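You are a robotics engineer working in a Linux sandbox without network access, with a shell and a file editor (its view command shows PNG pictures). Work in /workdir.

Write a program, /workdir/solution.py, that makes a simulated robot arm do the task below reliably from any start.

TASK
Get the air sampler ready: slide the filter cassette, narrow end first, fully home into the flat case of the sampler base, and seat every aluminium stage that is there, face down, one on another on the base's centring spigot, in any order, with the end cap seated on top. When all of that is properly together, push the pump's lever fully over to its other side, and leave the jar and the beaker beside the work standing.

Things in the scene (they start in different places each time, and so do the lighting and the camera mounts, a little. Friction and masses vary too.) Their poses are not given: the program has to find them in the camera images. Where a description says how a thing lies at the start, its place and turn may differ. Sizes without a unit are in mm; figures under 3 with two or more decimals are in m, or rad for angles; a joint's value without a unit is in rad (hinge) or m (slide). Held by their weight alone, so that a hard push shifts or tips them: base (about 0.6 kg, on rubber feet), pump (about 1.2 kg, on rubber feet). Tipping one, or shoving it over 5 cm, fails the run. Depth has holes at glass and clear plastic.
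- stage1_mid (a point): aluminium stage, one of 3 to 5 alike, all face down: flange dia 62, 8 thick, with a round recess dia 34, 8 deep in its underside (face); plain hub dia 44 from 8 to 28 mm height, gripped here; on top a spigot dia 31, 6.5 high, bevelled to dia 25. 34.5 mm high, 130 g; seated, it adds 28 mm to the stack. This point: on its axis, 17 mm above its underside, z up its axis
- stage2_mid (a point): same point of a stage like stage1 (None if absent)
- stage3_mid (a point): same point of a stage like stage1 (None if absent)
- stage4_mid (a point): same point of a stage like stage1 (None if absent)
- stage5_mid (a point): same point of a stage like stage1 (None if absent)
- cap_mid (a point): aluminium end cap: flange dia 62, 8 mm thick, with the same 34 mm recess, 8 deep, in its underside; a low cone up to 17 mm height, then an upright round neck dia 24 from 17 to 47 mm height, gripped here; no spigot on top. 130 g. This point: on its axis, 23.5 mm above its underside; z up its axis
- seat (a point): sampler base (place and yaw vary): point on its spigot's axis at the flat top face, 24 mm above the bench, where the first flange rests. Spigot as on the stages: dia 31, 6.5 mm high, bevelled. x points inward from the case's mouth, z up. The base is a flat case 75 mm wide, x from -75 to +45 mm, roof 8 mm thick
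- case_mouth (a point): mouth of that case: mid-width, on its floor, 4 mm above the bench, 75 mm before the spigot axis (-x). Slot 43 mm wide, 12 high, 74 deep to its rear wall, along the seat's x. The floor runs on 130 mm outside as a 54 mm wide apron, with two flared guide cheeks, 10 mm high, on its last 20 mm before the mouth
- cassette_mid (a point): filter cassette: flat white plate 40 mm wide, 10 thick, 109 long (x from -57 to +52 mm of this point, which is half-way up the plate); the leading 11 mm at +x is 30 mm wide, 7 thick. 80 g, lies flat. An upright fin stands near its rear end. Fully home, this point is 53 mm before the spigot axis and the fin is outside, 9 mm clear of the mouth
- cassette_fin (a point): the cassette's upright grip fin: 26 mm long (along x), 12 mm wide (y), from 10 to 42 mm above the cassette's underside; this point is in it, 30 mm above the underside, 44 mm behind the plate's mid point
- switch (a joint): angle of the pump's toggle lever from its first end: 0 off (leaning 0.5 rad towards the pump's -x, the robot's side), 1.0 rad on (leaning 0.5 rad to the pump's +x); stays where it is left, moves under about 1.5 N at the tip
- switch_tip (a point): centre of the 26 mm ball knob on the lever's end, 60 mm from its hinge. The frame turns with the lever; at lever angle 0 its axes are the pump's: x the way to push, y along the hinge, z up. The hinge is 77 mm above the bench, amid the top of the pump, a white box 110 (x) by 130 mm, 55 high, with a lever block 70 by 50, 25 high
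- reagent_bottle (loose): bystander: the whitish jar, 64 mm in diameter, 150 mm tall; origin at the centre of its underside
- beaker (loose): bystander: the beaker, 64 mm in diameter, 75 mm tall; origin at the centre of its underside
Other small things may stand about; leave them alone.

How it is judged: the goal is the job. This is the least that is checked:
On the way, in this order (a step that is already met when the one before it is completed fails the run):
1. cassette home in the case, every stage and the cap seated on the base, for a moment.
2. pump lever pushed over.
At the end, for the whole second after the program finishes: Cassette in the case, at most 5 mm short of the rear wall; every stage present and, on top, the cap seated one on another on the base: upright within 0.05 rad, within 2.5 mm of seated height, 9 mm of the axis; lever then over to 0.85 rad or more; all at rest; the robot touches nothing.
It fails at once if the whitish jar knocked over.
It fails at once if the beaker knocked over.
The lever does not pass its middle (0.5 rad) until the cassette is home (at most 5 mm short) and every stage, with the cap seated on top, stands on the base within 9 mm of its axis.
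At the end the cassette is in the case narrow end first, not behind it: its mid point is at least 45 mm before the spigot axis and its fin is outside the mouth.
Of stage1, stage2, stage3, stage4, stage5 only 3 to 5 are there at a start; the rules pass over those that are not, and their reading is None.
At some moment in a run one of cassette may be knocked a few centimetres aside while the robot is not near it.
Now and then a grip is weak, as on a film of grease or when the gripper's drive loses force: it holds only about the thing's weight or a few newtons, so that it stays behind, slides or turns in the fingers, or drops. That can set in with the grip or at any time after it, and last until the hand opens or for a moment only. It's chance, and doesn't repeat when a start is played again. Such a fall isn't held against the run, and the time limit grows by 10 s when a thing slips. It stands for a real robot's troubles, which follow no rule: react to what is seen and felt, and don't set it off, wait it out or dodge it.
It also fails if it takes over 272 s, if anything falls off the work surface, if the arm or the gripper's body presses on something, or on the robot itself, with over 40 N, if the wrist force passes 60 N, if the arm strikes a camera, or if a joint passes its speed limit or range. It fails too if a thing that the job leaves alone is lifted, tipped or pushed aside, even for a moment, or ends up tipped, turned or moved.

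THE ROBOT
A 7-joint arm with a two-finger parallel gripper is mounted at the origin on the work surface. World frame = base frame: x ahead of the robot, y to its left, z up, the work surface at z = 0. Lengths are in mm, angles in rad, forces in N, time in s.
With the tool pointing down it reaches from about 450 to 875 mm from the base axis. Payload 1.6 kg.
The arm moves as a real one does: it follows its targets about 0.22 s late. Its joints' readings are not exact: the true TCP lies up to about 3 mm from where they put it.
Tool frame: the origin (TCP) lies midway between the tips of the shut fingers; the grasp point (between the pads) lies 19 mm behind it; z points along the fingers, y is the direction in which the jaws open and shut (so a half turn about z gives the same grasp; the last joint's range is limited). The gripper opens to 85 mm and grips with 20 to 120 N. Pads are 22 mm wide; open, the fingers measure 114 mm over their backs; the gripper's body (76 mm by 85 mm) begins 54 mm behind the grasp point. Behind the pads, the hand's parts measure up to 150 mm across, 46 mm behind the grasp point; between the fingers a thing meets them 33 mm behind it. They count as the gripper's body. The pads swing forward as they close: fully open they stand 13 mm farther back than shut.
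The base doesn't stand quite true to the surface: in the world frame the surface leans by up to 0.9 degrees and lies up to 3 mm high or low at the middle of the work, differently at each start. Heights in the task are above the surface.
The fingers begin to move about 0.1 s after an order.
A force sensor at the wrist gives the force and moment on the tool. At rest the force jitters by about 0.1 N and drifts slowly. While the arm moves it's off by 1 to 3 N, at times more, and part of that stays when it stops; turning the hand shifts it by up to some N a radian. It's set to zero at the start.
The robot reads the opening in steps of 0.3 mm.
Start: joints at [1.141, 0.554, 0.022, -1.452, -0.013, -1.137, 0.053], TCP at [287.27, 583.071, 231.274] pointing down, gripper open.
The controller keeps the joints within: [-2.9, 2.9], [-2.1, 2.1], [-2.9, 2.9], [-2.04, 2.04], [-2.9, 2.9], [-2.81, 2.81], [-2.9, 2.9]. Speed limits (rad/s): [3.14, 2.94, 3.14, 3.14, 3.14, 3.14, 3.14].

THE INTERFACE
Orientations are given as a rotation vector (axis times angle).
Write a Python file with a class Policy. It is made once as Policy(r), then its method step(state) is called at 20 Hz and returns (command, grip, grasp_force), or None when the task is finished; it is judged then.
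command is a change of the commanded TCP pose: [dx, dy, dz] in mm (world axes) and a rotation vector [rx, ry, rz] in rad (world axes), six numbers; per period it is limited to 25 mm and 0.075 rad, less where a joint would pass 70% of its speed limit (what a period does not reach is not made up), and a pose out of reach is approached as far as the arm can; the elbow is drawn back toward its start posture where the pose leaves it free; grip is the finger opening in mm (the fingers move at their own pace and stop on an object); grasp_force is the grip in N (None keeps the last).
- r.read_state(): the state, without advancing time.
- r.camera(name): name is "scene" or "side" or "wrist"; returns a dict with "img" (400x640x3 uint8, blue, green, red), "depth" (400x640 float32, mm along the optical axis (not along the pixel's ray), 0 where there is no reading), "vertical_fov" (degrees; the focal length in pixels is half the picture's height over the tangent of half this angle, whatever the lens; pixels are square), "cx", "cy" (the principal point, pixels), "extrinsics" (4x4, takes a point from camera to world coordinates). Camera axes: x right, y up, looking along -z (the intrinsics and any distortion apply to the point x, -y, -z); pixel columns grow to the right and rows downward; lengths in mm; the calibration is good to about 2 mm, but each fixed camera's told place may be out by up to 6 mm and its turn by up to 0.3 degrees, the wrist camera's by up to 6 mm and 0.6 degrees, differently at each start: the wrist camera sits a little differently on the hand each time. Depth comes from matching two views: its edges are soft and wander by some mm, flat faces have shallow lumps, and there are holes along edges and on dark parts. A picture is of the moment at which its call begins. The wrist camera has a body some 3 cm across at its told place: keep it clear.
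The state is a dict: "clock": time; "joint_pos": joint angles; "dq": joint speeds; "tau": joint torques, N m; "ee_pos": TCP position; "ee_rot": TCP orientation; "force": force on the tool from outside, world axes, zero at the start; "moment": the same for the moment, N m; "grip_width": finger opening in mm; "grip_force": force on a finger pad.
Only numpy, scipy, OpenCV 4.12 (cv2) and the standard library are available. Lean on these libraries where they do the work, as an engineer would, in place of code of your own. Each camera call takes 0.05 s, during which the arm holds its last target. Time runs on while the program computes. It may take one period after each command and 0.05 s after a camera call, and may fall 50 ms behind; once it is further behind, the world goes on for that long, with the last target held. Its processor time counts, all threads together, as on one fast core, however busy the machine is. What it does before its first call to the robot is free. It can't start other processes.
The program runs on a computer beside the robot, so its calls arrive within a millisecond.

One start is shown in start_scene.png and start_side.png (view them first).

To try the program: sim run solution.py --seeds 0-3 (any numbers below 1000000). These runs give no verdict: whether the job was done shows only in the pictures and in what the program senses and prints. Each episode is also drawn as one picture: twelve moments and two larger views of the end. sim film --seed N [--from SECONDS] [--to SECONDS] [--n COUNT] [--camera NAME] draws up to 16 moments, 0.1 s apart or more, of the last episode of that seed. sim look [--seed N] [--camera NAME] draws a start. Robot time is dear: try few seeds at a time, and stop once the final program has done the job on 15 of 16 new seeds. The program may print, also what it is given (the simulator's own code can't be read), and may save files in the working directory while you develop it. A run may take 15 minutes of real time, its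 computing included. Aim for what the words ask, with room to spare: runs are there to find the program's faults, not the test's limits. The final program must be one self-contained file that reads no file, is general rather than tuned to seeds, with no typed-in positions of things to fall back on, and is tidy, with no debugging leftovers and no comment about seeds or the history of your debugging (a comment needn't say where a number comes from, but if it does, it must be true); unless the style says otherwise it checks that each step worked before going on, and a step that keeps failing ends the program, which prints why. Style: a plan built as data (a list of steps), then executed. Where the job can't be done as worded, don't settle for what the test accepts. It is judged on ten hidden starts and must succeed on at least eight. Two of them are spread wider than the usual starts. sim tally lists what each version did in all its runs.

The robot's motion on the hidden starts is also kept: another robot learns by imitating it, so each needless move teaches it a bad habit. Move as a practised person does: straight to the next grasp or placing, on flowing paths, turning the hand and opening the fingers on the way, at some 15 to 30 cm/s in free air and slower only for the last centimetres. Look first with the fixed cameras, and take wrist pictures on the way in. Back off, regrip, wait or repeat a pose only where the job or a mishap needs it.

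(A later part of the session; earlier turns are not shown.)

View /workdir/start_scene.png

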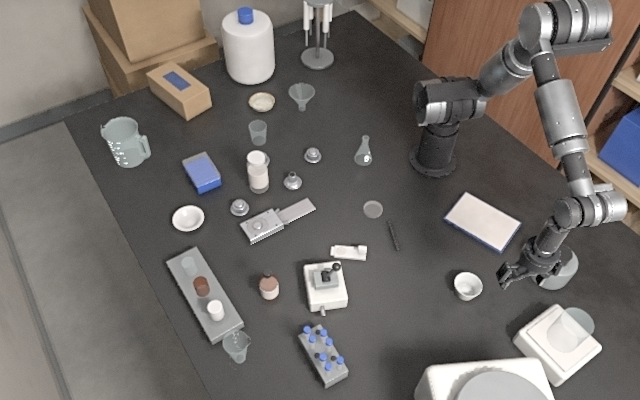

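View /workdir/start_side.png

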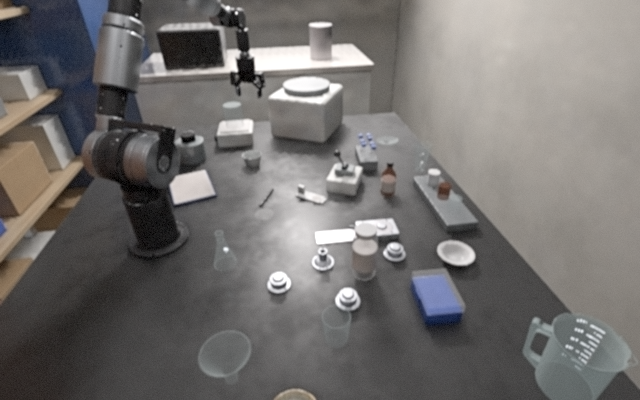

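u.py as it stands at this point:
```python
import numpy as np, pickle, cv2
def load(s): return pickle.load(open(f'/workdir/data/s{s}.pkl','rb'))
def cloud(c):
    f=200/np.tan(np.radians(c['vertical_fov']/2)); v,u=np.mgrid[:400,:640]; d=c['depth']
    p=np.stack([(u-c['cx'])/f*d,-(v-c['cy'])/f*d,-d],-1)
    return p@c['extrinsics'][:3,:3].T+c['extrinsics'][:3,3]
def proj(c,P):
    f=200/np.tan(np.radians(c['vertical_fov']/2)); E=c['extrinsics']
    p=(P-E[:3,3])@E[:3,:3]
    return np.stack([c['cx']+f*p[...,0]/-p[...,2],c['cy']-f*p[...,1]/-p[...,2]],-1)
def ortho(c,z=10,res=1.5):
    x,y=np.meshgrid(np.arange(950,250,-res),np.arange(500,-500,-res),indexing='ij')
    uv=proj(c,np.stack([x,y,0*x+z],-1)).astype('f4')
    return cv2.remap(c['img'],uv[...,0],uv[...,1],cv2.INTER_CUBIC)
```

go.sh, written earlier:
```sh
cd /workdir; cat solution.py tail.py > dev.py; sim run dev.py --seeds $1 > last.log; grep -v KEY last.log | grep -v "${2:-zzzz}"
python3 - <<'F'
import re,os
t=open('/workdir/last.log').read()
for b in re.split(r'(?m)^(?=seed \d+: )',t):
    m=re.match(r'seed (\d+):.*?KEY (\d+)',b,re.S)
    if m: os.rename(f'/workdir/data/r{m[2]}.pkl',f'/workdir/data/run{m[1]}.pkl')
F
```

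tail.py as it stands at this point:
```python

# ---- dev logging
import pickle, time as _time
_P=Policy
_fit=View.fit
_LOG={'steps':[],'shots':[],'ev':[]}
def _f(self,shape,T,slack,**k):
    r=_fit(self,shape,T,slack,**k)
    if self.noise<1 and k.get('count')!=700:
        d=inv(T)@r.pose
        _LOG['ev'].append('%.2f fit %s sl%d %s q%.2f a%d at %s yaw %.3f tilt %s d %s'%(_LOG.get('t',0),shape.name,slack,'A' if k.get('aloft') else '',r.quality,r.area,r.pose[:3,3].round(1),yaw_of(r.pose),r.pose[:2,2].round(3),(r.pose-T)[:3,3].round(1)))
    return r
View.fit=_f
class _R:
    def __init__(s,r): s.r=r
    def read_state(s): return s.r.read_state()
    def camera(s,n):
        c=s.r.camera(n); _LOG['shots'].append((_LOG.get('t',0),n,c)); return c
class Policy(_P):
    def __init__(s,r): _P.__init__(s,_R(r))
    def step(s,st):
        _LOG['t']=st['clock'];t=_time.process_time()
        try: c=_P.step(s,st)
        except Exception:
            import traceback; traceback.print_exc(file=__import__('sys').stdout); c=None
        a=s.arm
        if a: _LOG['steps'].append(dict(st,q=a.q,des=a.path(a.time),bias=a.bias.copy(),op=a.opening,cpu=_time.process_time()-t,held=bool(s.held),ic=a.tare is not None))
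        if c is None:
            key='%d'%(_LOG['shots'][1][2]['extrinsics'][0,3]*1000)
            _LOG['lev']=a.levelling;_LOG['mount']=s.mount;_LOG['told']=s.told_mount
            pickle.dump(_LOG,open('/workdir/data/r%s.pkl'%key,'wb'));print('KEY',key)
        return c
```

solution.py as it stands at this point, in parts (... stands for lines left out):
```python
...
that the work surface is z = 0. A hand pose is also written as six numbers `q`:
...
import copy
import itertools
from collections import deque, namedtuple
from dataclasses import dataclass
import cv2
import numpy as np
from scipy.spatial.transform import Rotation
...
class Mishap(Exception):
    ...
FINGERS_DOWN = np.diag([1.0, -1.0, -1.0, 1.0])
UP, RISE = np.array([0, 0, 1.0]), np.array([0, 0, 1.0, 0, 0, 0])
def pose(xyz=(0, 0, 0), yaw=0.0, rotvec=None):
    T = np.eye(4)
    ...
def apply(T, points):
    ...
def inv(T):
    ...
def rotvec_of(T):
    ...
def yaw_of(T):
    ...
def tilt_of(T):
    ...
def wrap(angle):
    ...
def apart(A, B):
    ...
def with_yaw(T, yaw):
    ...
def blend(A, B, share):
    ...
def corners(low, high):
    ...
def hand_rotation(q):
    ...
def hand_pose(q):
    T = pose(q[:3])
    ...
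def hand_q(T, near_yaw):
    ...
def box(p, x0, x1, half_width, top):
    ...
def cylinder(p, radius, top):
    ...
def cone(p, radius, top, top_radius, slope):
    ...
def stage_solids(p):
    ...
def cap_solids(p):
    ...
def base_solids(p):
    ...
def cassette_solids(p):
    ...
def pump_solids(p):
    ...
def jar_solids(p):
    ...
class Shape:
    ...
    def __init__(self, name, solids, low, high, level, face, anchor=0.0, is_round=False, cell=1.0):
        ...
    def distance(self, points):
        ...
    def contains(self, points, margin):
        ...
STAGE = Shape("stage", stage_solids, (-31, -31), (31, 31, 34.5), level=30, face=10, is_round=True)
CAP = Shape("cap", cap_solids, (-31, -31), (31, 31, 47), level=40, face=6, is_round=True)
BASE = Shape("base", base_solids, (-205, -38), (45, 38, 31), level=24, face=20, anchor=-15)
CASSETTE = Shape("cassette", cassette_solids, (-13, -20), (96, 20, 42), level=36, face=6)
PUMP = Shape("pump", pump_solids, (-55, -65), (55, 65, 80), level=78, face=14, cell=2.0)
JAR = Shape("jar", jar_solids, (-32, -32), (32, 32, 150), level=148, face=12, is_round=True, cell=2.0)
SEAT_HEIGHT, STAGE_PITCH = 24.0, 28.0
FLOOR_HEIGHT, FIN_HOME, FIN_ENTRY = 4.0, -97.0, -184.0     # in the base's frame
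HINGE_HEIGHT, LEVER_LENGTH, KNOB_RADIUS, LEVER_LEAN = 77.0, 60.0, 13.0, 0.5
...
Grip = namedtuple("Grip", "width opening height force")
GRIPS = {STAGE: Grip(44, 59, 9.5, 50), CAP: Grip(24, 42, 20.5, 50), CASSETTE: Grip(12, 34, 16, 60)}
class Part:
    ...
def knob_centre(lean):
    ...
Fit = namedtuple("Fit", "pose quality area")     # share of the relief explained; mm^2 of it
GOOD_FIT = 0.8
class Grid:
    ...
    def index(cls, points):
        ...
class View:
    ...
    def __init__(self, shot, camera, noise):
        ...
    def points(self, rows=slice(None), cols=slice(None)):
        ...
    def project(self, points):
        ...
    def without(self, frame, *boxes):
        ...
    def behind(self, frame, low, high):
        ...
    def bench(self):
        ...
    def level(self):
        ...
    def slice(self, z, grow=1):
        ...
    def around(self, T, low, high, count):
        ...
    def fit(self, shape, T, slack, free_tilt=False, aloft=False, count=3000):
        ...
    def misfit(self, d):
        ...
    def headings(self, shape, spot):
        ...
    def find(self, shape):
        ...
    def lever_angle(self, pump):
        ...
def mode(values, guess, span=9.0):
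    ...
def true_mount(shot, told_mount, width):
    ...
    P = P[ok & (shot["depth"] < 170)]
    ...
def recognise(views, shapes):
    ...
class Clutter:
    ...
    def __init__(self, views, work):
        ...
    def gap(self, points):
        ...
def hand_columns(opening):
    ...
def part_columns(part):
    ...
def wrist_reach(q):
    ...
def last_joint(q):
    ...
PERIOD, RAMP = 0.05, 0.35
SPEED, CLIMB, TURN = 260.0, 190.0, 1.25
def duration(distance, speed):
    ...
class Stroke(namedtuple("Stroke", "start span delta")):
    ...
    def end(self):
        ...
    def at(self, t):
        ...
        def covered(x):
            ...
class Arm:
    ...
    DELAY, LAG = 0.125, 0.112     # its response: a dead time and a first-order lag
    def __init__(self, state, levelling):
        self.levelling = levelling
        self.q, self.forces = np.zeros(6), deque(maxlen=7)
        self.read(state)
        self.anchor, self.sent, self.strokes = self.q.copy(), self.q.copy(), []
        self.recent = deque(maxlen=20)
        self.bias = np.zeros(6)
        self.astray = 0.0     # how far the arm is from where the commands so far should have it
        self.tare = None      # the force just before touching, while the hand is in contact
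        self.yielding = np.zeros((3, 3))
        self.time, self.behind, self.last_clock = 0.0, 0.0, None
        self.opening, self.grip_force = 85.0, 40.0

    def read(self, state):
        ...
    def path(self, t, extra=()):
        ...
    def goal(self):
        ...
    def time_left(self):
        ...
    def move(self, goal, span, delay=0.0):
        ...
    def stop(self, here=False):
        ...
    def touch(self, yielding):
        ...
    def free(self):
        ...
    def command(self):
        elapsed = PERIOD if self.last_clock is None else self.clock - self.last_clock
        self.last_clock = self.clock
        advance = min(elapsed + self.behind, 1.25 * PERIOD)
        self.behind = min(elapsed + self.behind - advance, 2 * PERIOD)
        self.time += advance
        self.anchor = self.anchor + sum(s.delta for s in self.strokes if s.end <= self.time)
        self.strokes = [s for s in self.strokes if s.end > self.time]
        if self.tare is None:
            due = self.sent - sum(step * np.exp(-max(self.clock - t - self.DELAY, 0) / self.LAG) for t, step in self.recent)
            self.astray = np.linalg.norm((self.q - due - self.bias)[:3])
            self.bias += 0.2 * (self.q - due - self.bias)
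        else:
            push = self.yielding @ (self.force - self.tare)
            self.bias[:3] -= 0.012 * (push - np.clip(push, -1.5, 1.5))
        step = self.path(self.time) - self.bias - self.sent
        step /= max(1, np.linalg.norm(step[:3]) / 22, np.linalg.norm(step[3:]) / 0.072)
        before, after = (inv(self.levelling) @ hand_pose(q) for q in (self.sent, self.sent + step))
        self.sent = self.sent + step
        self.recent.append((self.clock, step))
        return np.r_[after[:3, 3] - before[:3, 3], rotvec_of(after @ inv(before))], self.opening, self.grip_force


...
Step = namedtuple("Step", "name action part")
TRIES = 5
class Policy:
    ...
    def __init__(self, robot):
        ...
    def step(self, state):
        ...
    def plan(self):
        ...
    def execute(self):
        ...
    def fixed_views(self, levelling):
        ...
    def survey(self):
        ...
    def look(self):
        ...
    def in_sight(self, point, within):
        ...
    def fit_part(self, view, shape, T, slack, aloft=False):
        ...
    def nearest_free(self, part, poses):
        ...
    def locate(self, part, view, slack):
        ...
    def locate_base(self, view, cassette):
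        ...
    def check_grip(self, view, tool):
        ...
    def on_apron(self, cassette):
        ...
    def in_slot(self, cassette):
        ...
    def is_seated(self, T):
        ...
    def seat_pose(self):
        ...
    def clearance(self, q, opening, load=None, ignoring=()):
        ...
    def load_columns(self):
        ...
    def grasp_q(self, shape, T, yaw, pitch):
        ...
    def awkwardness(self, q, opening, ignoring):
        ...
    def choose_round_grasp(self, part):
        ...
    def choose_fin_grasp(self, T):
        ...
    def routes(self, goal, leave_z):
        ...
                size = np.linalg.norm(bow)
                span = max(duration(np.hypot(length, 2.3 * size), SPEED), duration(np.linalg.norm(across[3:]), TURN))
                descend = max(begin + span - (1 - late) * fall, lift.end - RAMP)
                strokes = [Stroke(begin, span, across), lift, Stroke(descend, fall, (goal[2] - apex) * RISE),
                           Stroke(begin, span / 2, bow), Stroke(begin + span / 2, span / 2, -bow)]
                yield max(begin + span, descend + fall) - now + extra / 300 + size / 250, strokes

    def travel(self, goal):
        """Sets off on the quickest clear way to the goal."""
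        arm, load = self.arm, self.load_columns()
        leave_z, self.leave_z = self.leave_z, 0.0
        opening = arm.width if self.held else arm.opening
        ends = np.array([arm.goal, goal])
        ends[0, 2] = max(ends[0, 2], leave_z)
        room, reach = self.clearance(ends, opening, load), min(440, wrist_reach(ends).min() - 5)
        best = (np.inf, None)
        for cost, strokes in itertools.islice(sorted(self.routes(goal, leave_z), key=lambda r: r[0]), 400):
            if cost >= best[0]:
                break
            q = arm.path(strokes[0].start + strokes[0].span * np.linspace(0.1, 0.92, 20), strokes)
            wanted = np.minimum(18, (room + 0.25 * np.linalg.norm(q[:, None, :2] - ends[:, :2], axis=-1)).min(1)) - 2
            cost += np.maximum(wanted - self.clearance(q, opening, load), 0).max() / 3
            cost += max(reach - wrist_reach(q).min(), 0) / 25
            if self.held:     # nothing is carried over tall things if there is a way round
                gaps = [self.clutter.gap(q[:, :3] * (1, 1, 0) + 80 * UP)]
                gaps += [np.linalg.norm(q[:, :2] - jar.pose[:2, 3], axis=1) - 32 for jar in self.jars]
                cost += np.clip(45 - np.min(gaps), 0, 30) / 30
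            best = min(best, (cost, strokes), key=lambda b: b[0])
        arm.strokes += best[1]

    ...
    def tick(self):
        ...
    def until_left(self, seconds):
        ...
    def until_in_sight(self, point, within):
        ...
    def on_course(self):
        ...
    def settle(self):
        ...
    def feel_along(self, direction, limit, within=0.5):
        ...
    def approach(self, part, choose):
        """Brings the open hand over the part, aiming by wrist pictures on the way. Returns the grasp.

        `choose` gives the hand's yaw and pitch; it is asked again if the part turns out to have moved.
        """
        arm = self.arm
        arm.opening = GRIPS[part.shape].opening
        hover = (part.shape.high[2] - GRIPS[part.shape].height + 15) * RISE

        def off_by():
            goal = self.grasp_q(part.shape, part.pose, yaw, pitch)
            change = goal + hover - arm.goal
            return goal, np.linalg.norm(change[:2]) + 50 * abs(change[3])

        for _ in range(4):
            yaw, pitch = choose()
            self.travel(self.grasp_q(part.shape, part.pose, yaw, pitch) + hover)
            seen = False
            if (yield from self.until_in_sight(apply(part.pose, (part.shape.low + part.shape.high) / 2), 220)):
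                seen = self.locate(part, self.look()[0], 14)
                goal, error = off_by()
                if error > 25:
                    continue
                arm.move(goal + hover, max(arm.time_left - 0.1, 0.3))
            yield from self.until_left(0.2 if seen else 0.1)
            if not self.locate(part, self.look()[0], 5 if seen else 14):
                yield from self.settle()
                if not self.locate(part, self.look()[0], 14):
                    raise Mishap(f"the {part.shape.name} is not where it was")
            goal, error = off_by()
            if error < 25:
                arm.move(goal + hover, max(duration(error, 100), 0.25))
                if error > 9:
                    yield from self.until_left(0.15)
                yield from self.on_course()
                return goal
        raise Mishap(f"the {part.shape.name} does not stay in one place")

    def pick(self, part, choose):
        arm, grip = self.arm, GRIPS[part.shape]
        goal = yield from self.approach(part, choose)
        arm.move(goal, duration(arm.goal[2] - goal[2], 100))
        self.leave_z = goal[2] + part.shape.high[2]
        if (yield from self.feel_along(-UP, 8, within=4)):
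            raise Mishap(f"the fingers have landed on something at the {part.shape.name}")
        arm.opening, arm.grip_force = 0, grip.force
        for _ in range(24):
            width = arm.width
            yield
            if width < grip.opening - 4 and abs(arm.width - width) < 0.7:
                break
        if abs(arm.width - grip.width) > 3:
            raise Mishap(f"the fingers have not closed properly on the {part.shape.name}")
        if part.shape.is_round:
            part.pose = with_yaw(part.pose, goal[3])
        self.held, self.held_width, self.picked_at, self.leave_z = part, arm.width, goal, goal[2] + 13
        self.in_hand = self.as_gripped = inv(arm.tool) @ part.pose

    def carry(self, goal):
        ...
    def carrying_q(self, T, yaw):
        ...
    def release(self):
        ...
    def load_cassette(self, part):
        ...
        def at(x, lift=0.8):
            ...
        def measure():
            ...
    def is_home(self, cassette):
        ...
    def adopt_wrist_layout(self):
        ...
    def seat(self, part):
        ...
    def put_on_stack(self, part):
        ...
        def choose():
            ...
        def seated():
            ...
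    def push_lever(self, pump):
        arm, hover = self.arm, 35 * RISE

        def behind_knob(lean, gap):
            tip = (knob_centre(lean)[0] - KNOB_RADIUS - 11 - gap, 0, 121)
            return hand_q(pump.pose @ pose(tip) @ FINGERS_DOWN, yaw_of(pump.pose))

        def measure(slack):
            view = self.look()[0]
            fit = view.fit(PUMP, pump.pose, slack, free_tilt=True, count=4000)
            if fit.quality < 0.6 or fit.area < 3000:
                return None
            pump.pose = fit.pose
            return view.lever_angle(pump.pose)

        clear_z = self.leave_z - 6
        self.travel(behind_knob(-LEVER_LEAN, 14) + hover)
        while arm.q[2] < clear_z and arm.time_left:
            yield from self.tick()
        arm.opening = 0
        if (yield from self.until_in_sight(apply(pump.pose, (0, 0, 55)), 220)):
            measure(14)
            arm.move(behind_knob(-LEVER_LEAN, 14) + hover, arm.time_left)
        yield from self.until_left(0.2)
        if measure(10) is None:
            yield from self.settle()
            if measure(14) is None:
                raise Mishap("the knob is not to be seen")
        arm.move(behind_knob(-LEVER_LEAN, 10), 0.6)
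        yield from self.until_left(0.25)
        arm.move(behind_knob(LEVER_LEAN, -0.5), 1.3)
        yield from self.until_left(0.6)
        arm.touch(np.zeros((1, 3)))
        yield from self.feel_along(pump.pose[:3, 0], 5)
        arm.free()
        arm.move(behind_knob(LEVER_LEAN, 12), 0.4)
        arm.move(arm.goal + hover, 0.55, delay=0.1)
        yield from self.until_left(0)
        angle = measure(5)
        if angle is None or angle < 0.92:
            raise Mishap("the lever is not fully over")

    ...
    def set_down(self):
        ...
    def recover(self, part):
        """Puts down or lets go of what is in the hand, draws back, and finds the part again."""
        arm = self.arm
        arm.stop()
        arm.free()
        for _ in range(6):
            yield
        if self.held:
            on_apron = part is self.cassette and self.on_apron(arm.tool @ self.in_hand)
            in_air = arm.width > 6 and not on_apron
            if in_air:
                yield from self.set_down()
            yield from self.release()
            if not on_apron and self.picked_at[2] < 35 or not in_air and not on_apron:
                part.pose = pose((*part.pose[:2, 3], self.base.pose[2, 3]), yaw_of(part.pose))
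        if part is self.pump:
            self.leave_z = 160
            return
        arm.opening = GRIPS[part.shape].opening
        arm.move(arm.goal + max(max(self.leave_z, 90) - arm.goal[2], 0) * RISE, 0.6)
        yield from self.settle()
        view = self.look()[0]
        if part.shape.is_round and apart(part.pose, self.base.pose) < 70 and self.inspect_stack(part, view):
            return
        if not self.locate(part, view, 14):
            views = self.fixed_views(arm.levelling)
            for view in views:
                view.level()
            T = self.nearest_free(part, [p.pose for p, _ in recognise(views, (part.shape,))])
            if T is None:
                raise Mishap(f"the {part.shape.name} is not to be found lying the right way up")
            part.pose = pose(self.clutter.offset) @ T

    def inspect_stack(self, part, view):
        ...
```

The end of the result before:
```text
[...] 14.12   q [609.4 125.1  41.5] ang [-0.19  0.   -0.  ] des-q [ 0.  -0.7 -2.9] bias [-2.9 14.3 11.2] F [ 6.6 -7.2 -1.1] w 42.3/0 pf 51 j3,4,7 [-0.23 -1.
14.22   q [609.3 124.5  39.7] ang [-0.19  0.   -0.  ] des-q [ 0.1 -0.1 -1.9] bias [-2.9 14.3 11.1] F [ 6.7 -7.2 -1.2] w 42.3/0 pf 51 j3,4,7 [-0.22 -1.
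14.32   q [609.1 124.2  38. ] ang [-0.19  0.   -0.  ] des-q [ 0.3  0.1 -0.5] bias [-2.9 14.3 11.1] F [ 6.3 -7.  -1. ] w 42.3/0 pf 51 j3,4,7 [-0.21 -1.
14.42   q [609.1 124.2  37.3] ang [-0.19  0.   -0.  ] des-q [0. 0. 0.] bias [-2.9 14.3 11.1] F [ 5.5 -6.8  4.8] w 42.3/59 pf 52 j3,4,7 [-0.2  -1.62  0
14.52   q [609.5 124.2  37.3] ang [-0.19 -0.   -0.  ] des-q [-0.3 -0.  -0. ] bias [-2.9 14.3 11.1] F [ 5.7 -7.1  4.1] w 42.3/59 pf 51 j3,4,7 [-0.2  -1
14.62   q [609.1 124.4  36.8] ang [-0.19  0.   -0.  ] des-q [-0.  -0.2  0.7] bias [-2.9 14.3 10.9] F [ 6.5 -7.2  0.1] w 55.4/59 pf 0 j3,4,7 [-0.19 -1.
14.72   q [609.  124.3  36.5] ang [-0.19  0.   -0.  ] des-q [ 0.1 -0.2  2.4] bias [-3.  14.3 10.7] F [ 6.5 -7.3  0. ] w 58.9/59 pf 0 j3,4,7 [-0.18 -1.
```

```bash
cd /workdir; sim film --seed 0 --from 40 --to 42.8 --n 12 --camera side
```

View /workdir/pics/film_30_0.png

```text
picture: /workdir/pics/part_0_0.png
```

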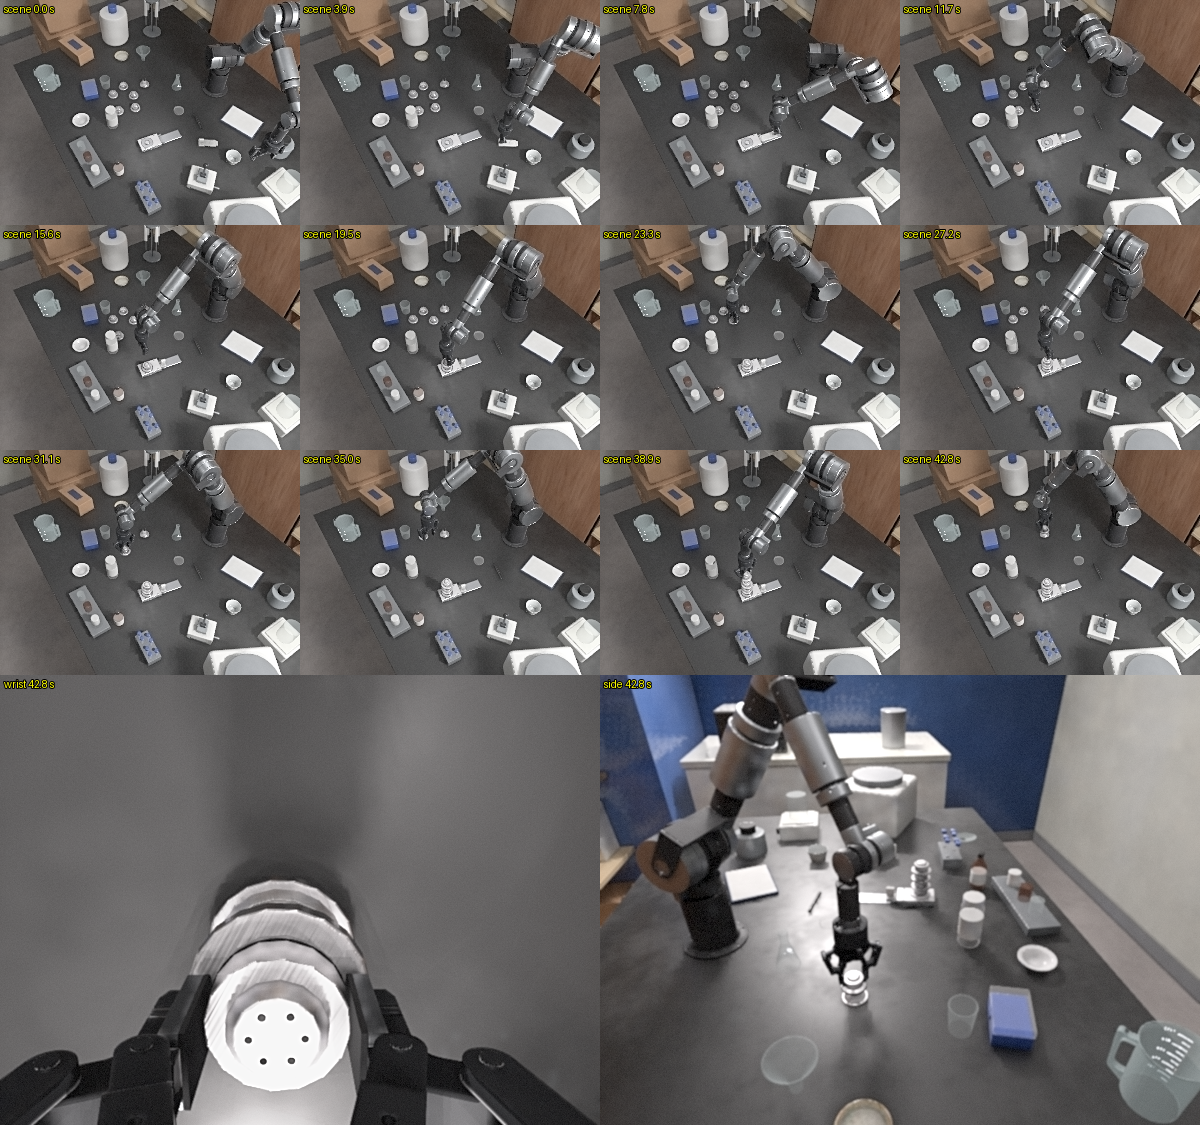

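```bash
cd /workdir; python3 - <<'E'
s=open('solution.py').read()
def rep(a,b,n=1):
    global s
    assert s.count(a)>=1,a
    s=s.replace(a,b)
rep('''        self.opening, self.grip_force = 85.0, 40.0
''','''        self.opening, self.grip_force = 85.0, 40.0
        self.next_opening = None     # an opening to take, and the height above which to take it
''')
rep('''        if self.tare is None:
            due''','''        if self.next_opening and self.q[2] > self.next_opening[1]:
            self.opening, self.next_opening = self.next_opening[0], None
        if self.tare is None:
            due''')
rep('''        arm.opening = GRIPS[part.shape].opening
        hover =''','''        hover =''')
rep("self.travel(self.grasp_q(part.shape, part.pose, yaw, pitch) + hover)","self.travel(self.grasp_q(part.shape, part.pose, yaw, pitch) + hover, GRIPS[part.shape].opening)")
rep('''    def travel(self, goal):
        """Sets off on the quickest clear way to the goal."""''','''    def travel(self, goal, opening=None):
        """Sets off on the quickest clear way to the goal; the fingers take the opening once they are free."""''')
rep('''        opening = arm.width if self.held else arm.opening
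''','''        if opening is None:
            opening = arm.width
        else:
            arm.next_opening = opening, leave_z - 8
''')
rep('''        clear_z = self.leave_z - 6
        self.travel(behind_knob(-LEVER_LEAN, 14) + hover)
        while arm.q[2] < clear_z and arm.time_left:
            yield from self.tick()
        arm.opening = 0
''','''        self.travel(behind_knob(-LEVER_LEAN, 14) + hover, 0)
''')
rep("        arm.opening, arm.grip_force = 0, grip.force","        arm.opening, arm.next_opening, arm.grip_force = 0, None, grip.force")
open('solution.py','w').write(s)
E
cat > tail.py <<'E'

# ---- dev logging
import pickle, time as _time
_P=Policy
_fit=View.fit
_G={'t':0,'f':None,'buf':[]}
def _log(k,v):
    _G['buf'].append((k,v))
    if _G['f']:
        for x in _G['buf']: pickle.dump(x,_G['f'])
        _G['f'].flush(); _G['buf']=[]
def _f(self,shape,T,slack,**k):
    r=_fit(self,shape,T,slack,**k)
    if self.noise<1 and k.get('count')!=700:
        _log('ev','%.2f fit %s sl%d %s q%.2f a%d at %s yaw %.3f tilt %s d %s'%(_G['t'],shape.name,slack,'A' if k.get('aloft') else '',r.quality,r.area,r.pose[:3,3].round(1),yaw_of(r.pose),r.pose[:2,2].round(3),(r.pose-T)[:3,3].round(1)))
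    return r
View.fit=_f
class _R:
    def __init__(s,r): s.r=r
    def read_state(s): return s.r.read_state()
    def camera(s,n):
        c=s.r.camera(n)
        if n=='scene' and not _G['f']:
            key='%d'%(c['extrinsics'][0,3]*1000);print('KEY',key);_G['f']=open('/workdir/data/r%s.pkl'%key,'wb')
        _log('shots',(_G['t'],n,c)); return c
class Policy(_P):
    def __init__(s,r): _P.__init__(s,_R(r))
    def step(s,st):
        _G['t']=st['clock'];t=_time.process_time();first=s.arm is None
        try: c=_P.step(s,st)
        except Exception:
            import traceback; traceback.print_exc(file=__import__('sys').stdout); c=None
        a=s.arm
        if a:
            if first: _log('cal',(a.levelling,s.mount,s.told_mount))
            _log('steps',dict(st,q=a.q,des=a.path(a.time),sent=a.sent,bias=a.bias.copy(),op=a.opening,cpu=_time.process_time()-t,held=bool(s.held),ic=a.tare is not None))
        return c
E
cat >> u.py <<'E'
def run(s):
    L={'steps':[],'ev':[],'shots':[],'cal':[]};f=open(f'/workdir/data/run{s}.pkl','rb')
    while True:
        try: k,v=pickle.load(f)
        except Exception: return L
        L[k].append(v)
E
sed -i "s/^L=pickle.*/import u; L=u.run(sys.argv[1])/" show.py; bash go.sh 0-3
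```

```text
seed 0: stopped at 38.74 s: the program stopped with an error, or used up its computing time (38.74 s, 0.64 s of it while the program computed)
  peaks (forces smoothed over 0.04 s; joint_speed as a share of its limit): {'wrist_N': 15.33, 'joint_speed': 0.64}
  printed:
    Traceback (most recent call last):
      File "/workdir/dev.py", line 1203, in step
        _log('steps',dict(st,q=a.q,des=a.path(a.time),sent=a.sent,bias=a.bias.copy(),op=a.opening,cpu=_time.process_time()-t,held=bool(s.held),ic=a.tare is not None))
        ~~~~^^^^^^^^^^^^^^^^^^^^^^^^^^^^^^^^^^^^^^^^^^^^^^^^^^^^^^^^^^^^^^^^^^^^^^^^^^^^^^^^^^^^^^^^^^^^^^^^^^^^^^^^^^^^^^^^^^^^^^^^^^^^^^^^^^^^^^^^^^^^^^^^^^^^^^^^^^
      File "/workdir/dev.py", line 1177, in _log
        for x in _G['buf']: pickle.dump(x,_G['f'])
                            ~~~~~~~~~~~^^^^^^^^^^^
    OSError: [Errno 27] File too large
    9.5 s: slide the cassette home: done
    14.8 s: seat stage 1 of 5: done
    17.9 s: seat stage 2 of 5: the stage has slipped in the fingers
    23.9 s: seat stage 2 of 5: done
    30.1 s: seat stage 3 of 5: done
    33.9 s: seat stage 4 of 5: the stage has slipped in the fingers
    Traceback (most recent call last):
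      File "/workdir/dev.py", line 1197, in step
        try: c=_P.step(s,st)
               ~~~~~~~^^^^^^
      File "/workdir/dev.py", line 573, in step
        next(self.run)
        ~~~~^^^^^^^^^^
      File "/workdir/dev.py", line 596, in execute
        yield from step.action(step.part)
      File "/workdir/dev.py", line 1034, in seat
        yield from self.put_on_stack(part)
      File "/workdir/dev.py", line 1053, in put_on_stack
        self.check_grip(*self.look())
                         ~~~~~~~~~^^
      File "/workdir/dev.py", line 651, in look
        shot = self.robot.camera("wrist")
      File "/workdir/dev.py", line 1192, in camera
        _log('shots',(_G['t'],n,c)); return c
        ~~~~^^^^^^^^^^^^^^^^^^^^^^^
      File "/workdir/dev.py", line 1177, in _log
        for x in _G['buf']: pickle.dump(x,_G['f'])
                            ~~~~~~~~~~~^^^^^^^^^^^
    OSError: [Errno 27] File too large
    Exception ignored in: <_io.BufferedWriter name='/workdir/data/r1045936.pkl'>
    OSError: [Errno 27] File too large
seed 1: stopped at 40.37 s: the program stopped with an error, or used up its computing time (40.37 s, 0.57 s of it while the program computed)
  peaks (forces smoothed over 0.04 s; joint_speed as a share of its limit): {'wrist_N': 22.37, 'joint_speed': 0.43}
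  printed:
    Traceback (most recent call last):
      File "/workdir/dev.py", line 1203, in step
        _log('steps',dict(st,q=a.q,des=a.path(a.time),sent=a.sent,bias=a.bias.copy(),op=a.opening,cpu=_time.process_time()-t,held=bool(s.held),ic=a.tare is not None))
        ~~~~^^^^^^^^^^^^^^^^^^^^^^^^^^^^^^^^^^^^^^^^^^^^^^^^^^^^^^^^^^^^^^^^^^^^^^^^^^^^^^^^^^^^^^^^^^^^^^^^^^^^^^^^^^^^^^^^^^^^^^^^^^^^^^^^^^^^^^^^^^^^^^^^^^^^^^^^^^
      File "/workdir/dev.py", line 1177, in _log
        for x in _G['buf']: pickle.dump(x,_G['f'])
                            ~~~~~~~~~~~^^^^^^^^^^^
    OSError: [Errno 27] File too large
    8.5 s: slide the cassette home: done
    13.4 s: seat stage 1 of 5: done
    18.0 s: seat stage 2 of 5: done
    23.7 s: seat stage 3 of 5: done
    27.4 s: seat stage 4 of 5: the stage has slipped in the fingers
    33.7 s: seat stage 4 of 5: done
    Traceback (most recent call last):
      File "/workdir/dev.py", line 1197, in step
        try: c=_P.step(s,st)
               ~~~~~~~^^^^^^
      File "/workdir/dev.py", line 573, in step
        next(self.run)
        ~~~~^^^^^^^^^^
      File "/workdir/dev.py", line 596, in execute
        yield from step.action(step.part)
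      File "/workdir/dev.py", line 1034, in seat
        yield from self.put_on_stack(part)
      File "/workdir/dev.py", line 1062, in put_on_stack
        view = yield from self.release()
               ^^^^^^^^^^^^^^^^^^^^^^^^^
      File "/workdir/dev.py", line 975, in release
        return self.look()[0]
               ~~~~~~~~~^^
      File "/workdir/dev.py", line 651, in look
        shot = self.robot.camera("wrist")
      File "/workdir/dev.py", line 1192, in camera
        _log('shots',(_G['t'],n,c)); return c
        ~~~~^^^^^^^^^^^^^^^^^^^^^^^
      File "/workdir/dev.py", line 1177, in _log
        for x in _G['buf']: pickle.dump(x,_G['f'])
                            ~~~~~~~~~~~^^^^^^^^^^^
    OSError: [Errno 27] File too large
    Exception ignored in: <_io.BufferedWriter name='/workdir/data/r1064905.pkl'>
    OSError: [Errno 27] File too large
seed 2: stopped at 44.88 s: the program stopped with an error, or used up its computing time (44.88 s, 0.48 s of it while the program computed)
  peaks (forces smoothed over 0.04 s; joint_speed as a share of its limit): {'wrist_N': 21.86, 'joint_speed': 0.52}
  printed:
    Traceback (most recent call last):
      File "/workdir/dev.py", line 1203, in step
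        _log('steps',dict(st,q=a.q,des=a.path(a.time),sent=a.sent,bias=a.bias.copy(),op=a.opening,cpu=_time.process_time()-t,held=bool(s.held),ic=a.tare is not None))
        ~~~~^^^^^^^^^^^^^^^^^^^^^^^^^^^^^^^^^^^^^^^^^^^^^^^^^^^^^^^^^^^^^^^^^^^^^^^^^^^^^^^^^^^^^^^^^^^^^^^^^^^^^^^^^^^^^^^^^^^^^^^^^^^^^^^^^^^^^^^^^^^^^^^^^^^^^^^^^^
      File "/workdir/dev.py", line 1177, in _log
        for x in _G['buf']: pickle.dump(x,_G['f'])
                            ~~~~~~~~~~~^^^^^^^^^^^
    OSError: [Errno 27] File too large
    8.4 s: slide the cassette home: done
    13.1 s: seat stage 1 of 5: done
    18.4 s: seat stage 2 of 5: done
    24.5 s: seat stage 3 of 5: done
    31.7 s: seat stage 4 of 5: done
    39.4 s: seat stage 5 of 5: done
    Traceback (most recent call last):
      File "/workdir/dev.py", line 1197, in step
        try: c=_P.step(s,st)
               ~~~~~~~^^^^^^
      File "/workdir/dev.py", line 573, in step
        next(self.run)
        ~~~~^^^^^^^^^^
      File "/workdir/dev.py", line 596, in execute
        yield from step.action(step.part)
      File "/workdir/dev.py", line 1034, in seat
        yield from self.put_on_stack(part)
      File "/workdir/dev.py", line 1053, in put_on_stack
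        self.check_grip(*self.look())
                         ~~~~~~~~~^^
      File "/workdir/dev.py", line 651, in look
        shot = self.robot.camera("wrist")
      File "/workdir/dev.py", line 1192, in camera
        _log('shots',(_G['t'],n,c)); return c
        ~~~~^^^^^^^^^^^^^^^^^^^^^^^
      File "/workdir/dev.py", line 1177, in _log
        for x in _G['buf']: pickle.dump(x,_G['f'])
                            ~~~~~~~~~~~^^^^^^^^^^^
    OSError: [Errno 27] File too large
    Exception ignored in: <_io.BufferedWriter name='/workdir/data/r1061272.pkl'>
    OSError: [Errno 27] File too large
seed 3: stopped at 49.82 s: the program stopped with an error, or used up its computing time (49.82 s, 0.67 s of it while the program computed)
  peaks (forces smoothed over 0.04 s; joint_speed as a share of its limit): {'wrist_N': 18.75, 'joint_speed': 0.46}
  printed:
    Traceback (most recent call last):
      File "/workdir/dev.py", line 1203, in step
        _log('steps',dict(st,q=a.q,des=a.path(a.time),sent=a.sent,bias=a.bias.copy(),op=a.opening,cpu=_time.process_time()-t,held=bool(s.held),ic=a.tare is not None))
        ~~~~^^^^^^^^^^^^^^^^^^^^^^^^^^^^^^^^^^^^^^^^^^^^^^^^^^^^^^^^^^^^^^^^^^^^^^^^^^^^^^^^^^^^^^^^^^^^^^^^^^^^^^^^^^^^^^^^^^^^^^^^^^^^^^^^^^^^^^^^^^^^^^^^^^^^^^^^^^
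      File "/workdir/dev.py", line 1177, in _log
        for x in _G['buf']: pickle.dump(x,_G['f'])
                            ~~~~~~~~~~~^^^^^^^^^^^
    OSError: [Errno 27] File too large
    8.6 s: slide the cassette home: done
    13.7 s: seat stage 1 of 5: done
    18.9 s: seat stage 2 of 5: done
    25.0 s: seat stage 3 of 5: done
    31.8 s: seat stage 4 of 5: done
    39.2 s: seat stage 5 of 5: done
    45.3 s: seat the cap: done
    Traceback (most recent call last):
      File "/workdir/dev.py", line 1197, in step
        try: c=_P.step(s,st)
               ~~~~~~~^^^^^^
      File "/workdir/dev.py", line 573, in step
        next(self.run)
        ~~~~^^^^^^^^^^
      File "/workdir/dev.py", line 596, in execute
        yield from step.action(step.part)
      File "/workdir/dev.py", line 1102, in push_lever
        angle = measure(5)
      File "/workdir/dev.py", line 1076, in measure
        view = self.look()[0]
               ~~~~~~~~~^^
      File "/workdir/dev.py", line 651, in look
        shot = self.robot.camera("wrist")
      File "/workdir/dev.py", line 1192, in camera
        _log('shots',(_G['t'],n,c)); return c
        ~~~~^^^^^^^^^^^^^^^^^^^^^^^
      File "/workdir/dev.py", line 1177, in _log
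        for x in _G['buf']: pickle.dump(x,_G['f'])
                            ~~~~~~~~~~~^^^^^^^^^^^
    OSError: [Errno 27] File too large
    Exception ignored in: <_io.BufferedWriter name='/workdir/data/r1043759.pkl'>
    OSError: [Errno 27] File too large
seed 0 drawn, picture: /workdir/pics/film_34_0.png
seed 1 drawn, picture: /workdir/pics/film_34_1.png
seed 2 drawn, picture: /workdir/pics/film_34_2.png
seed 3 drawn, picture: /workdir/pics/film_34_3.png
4 run
```

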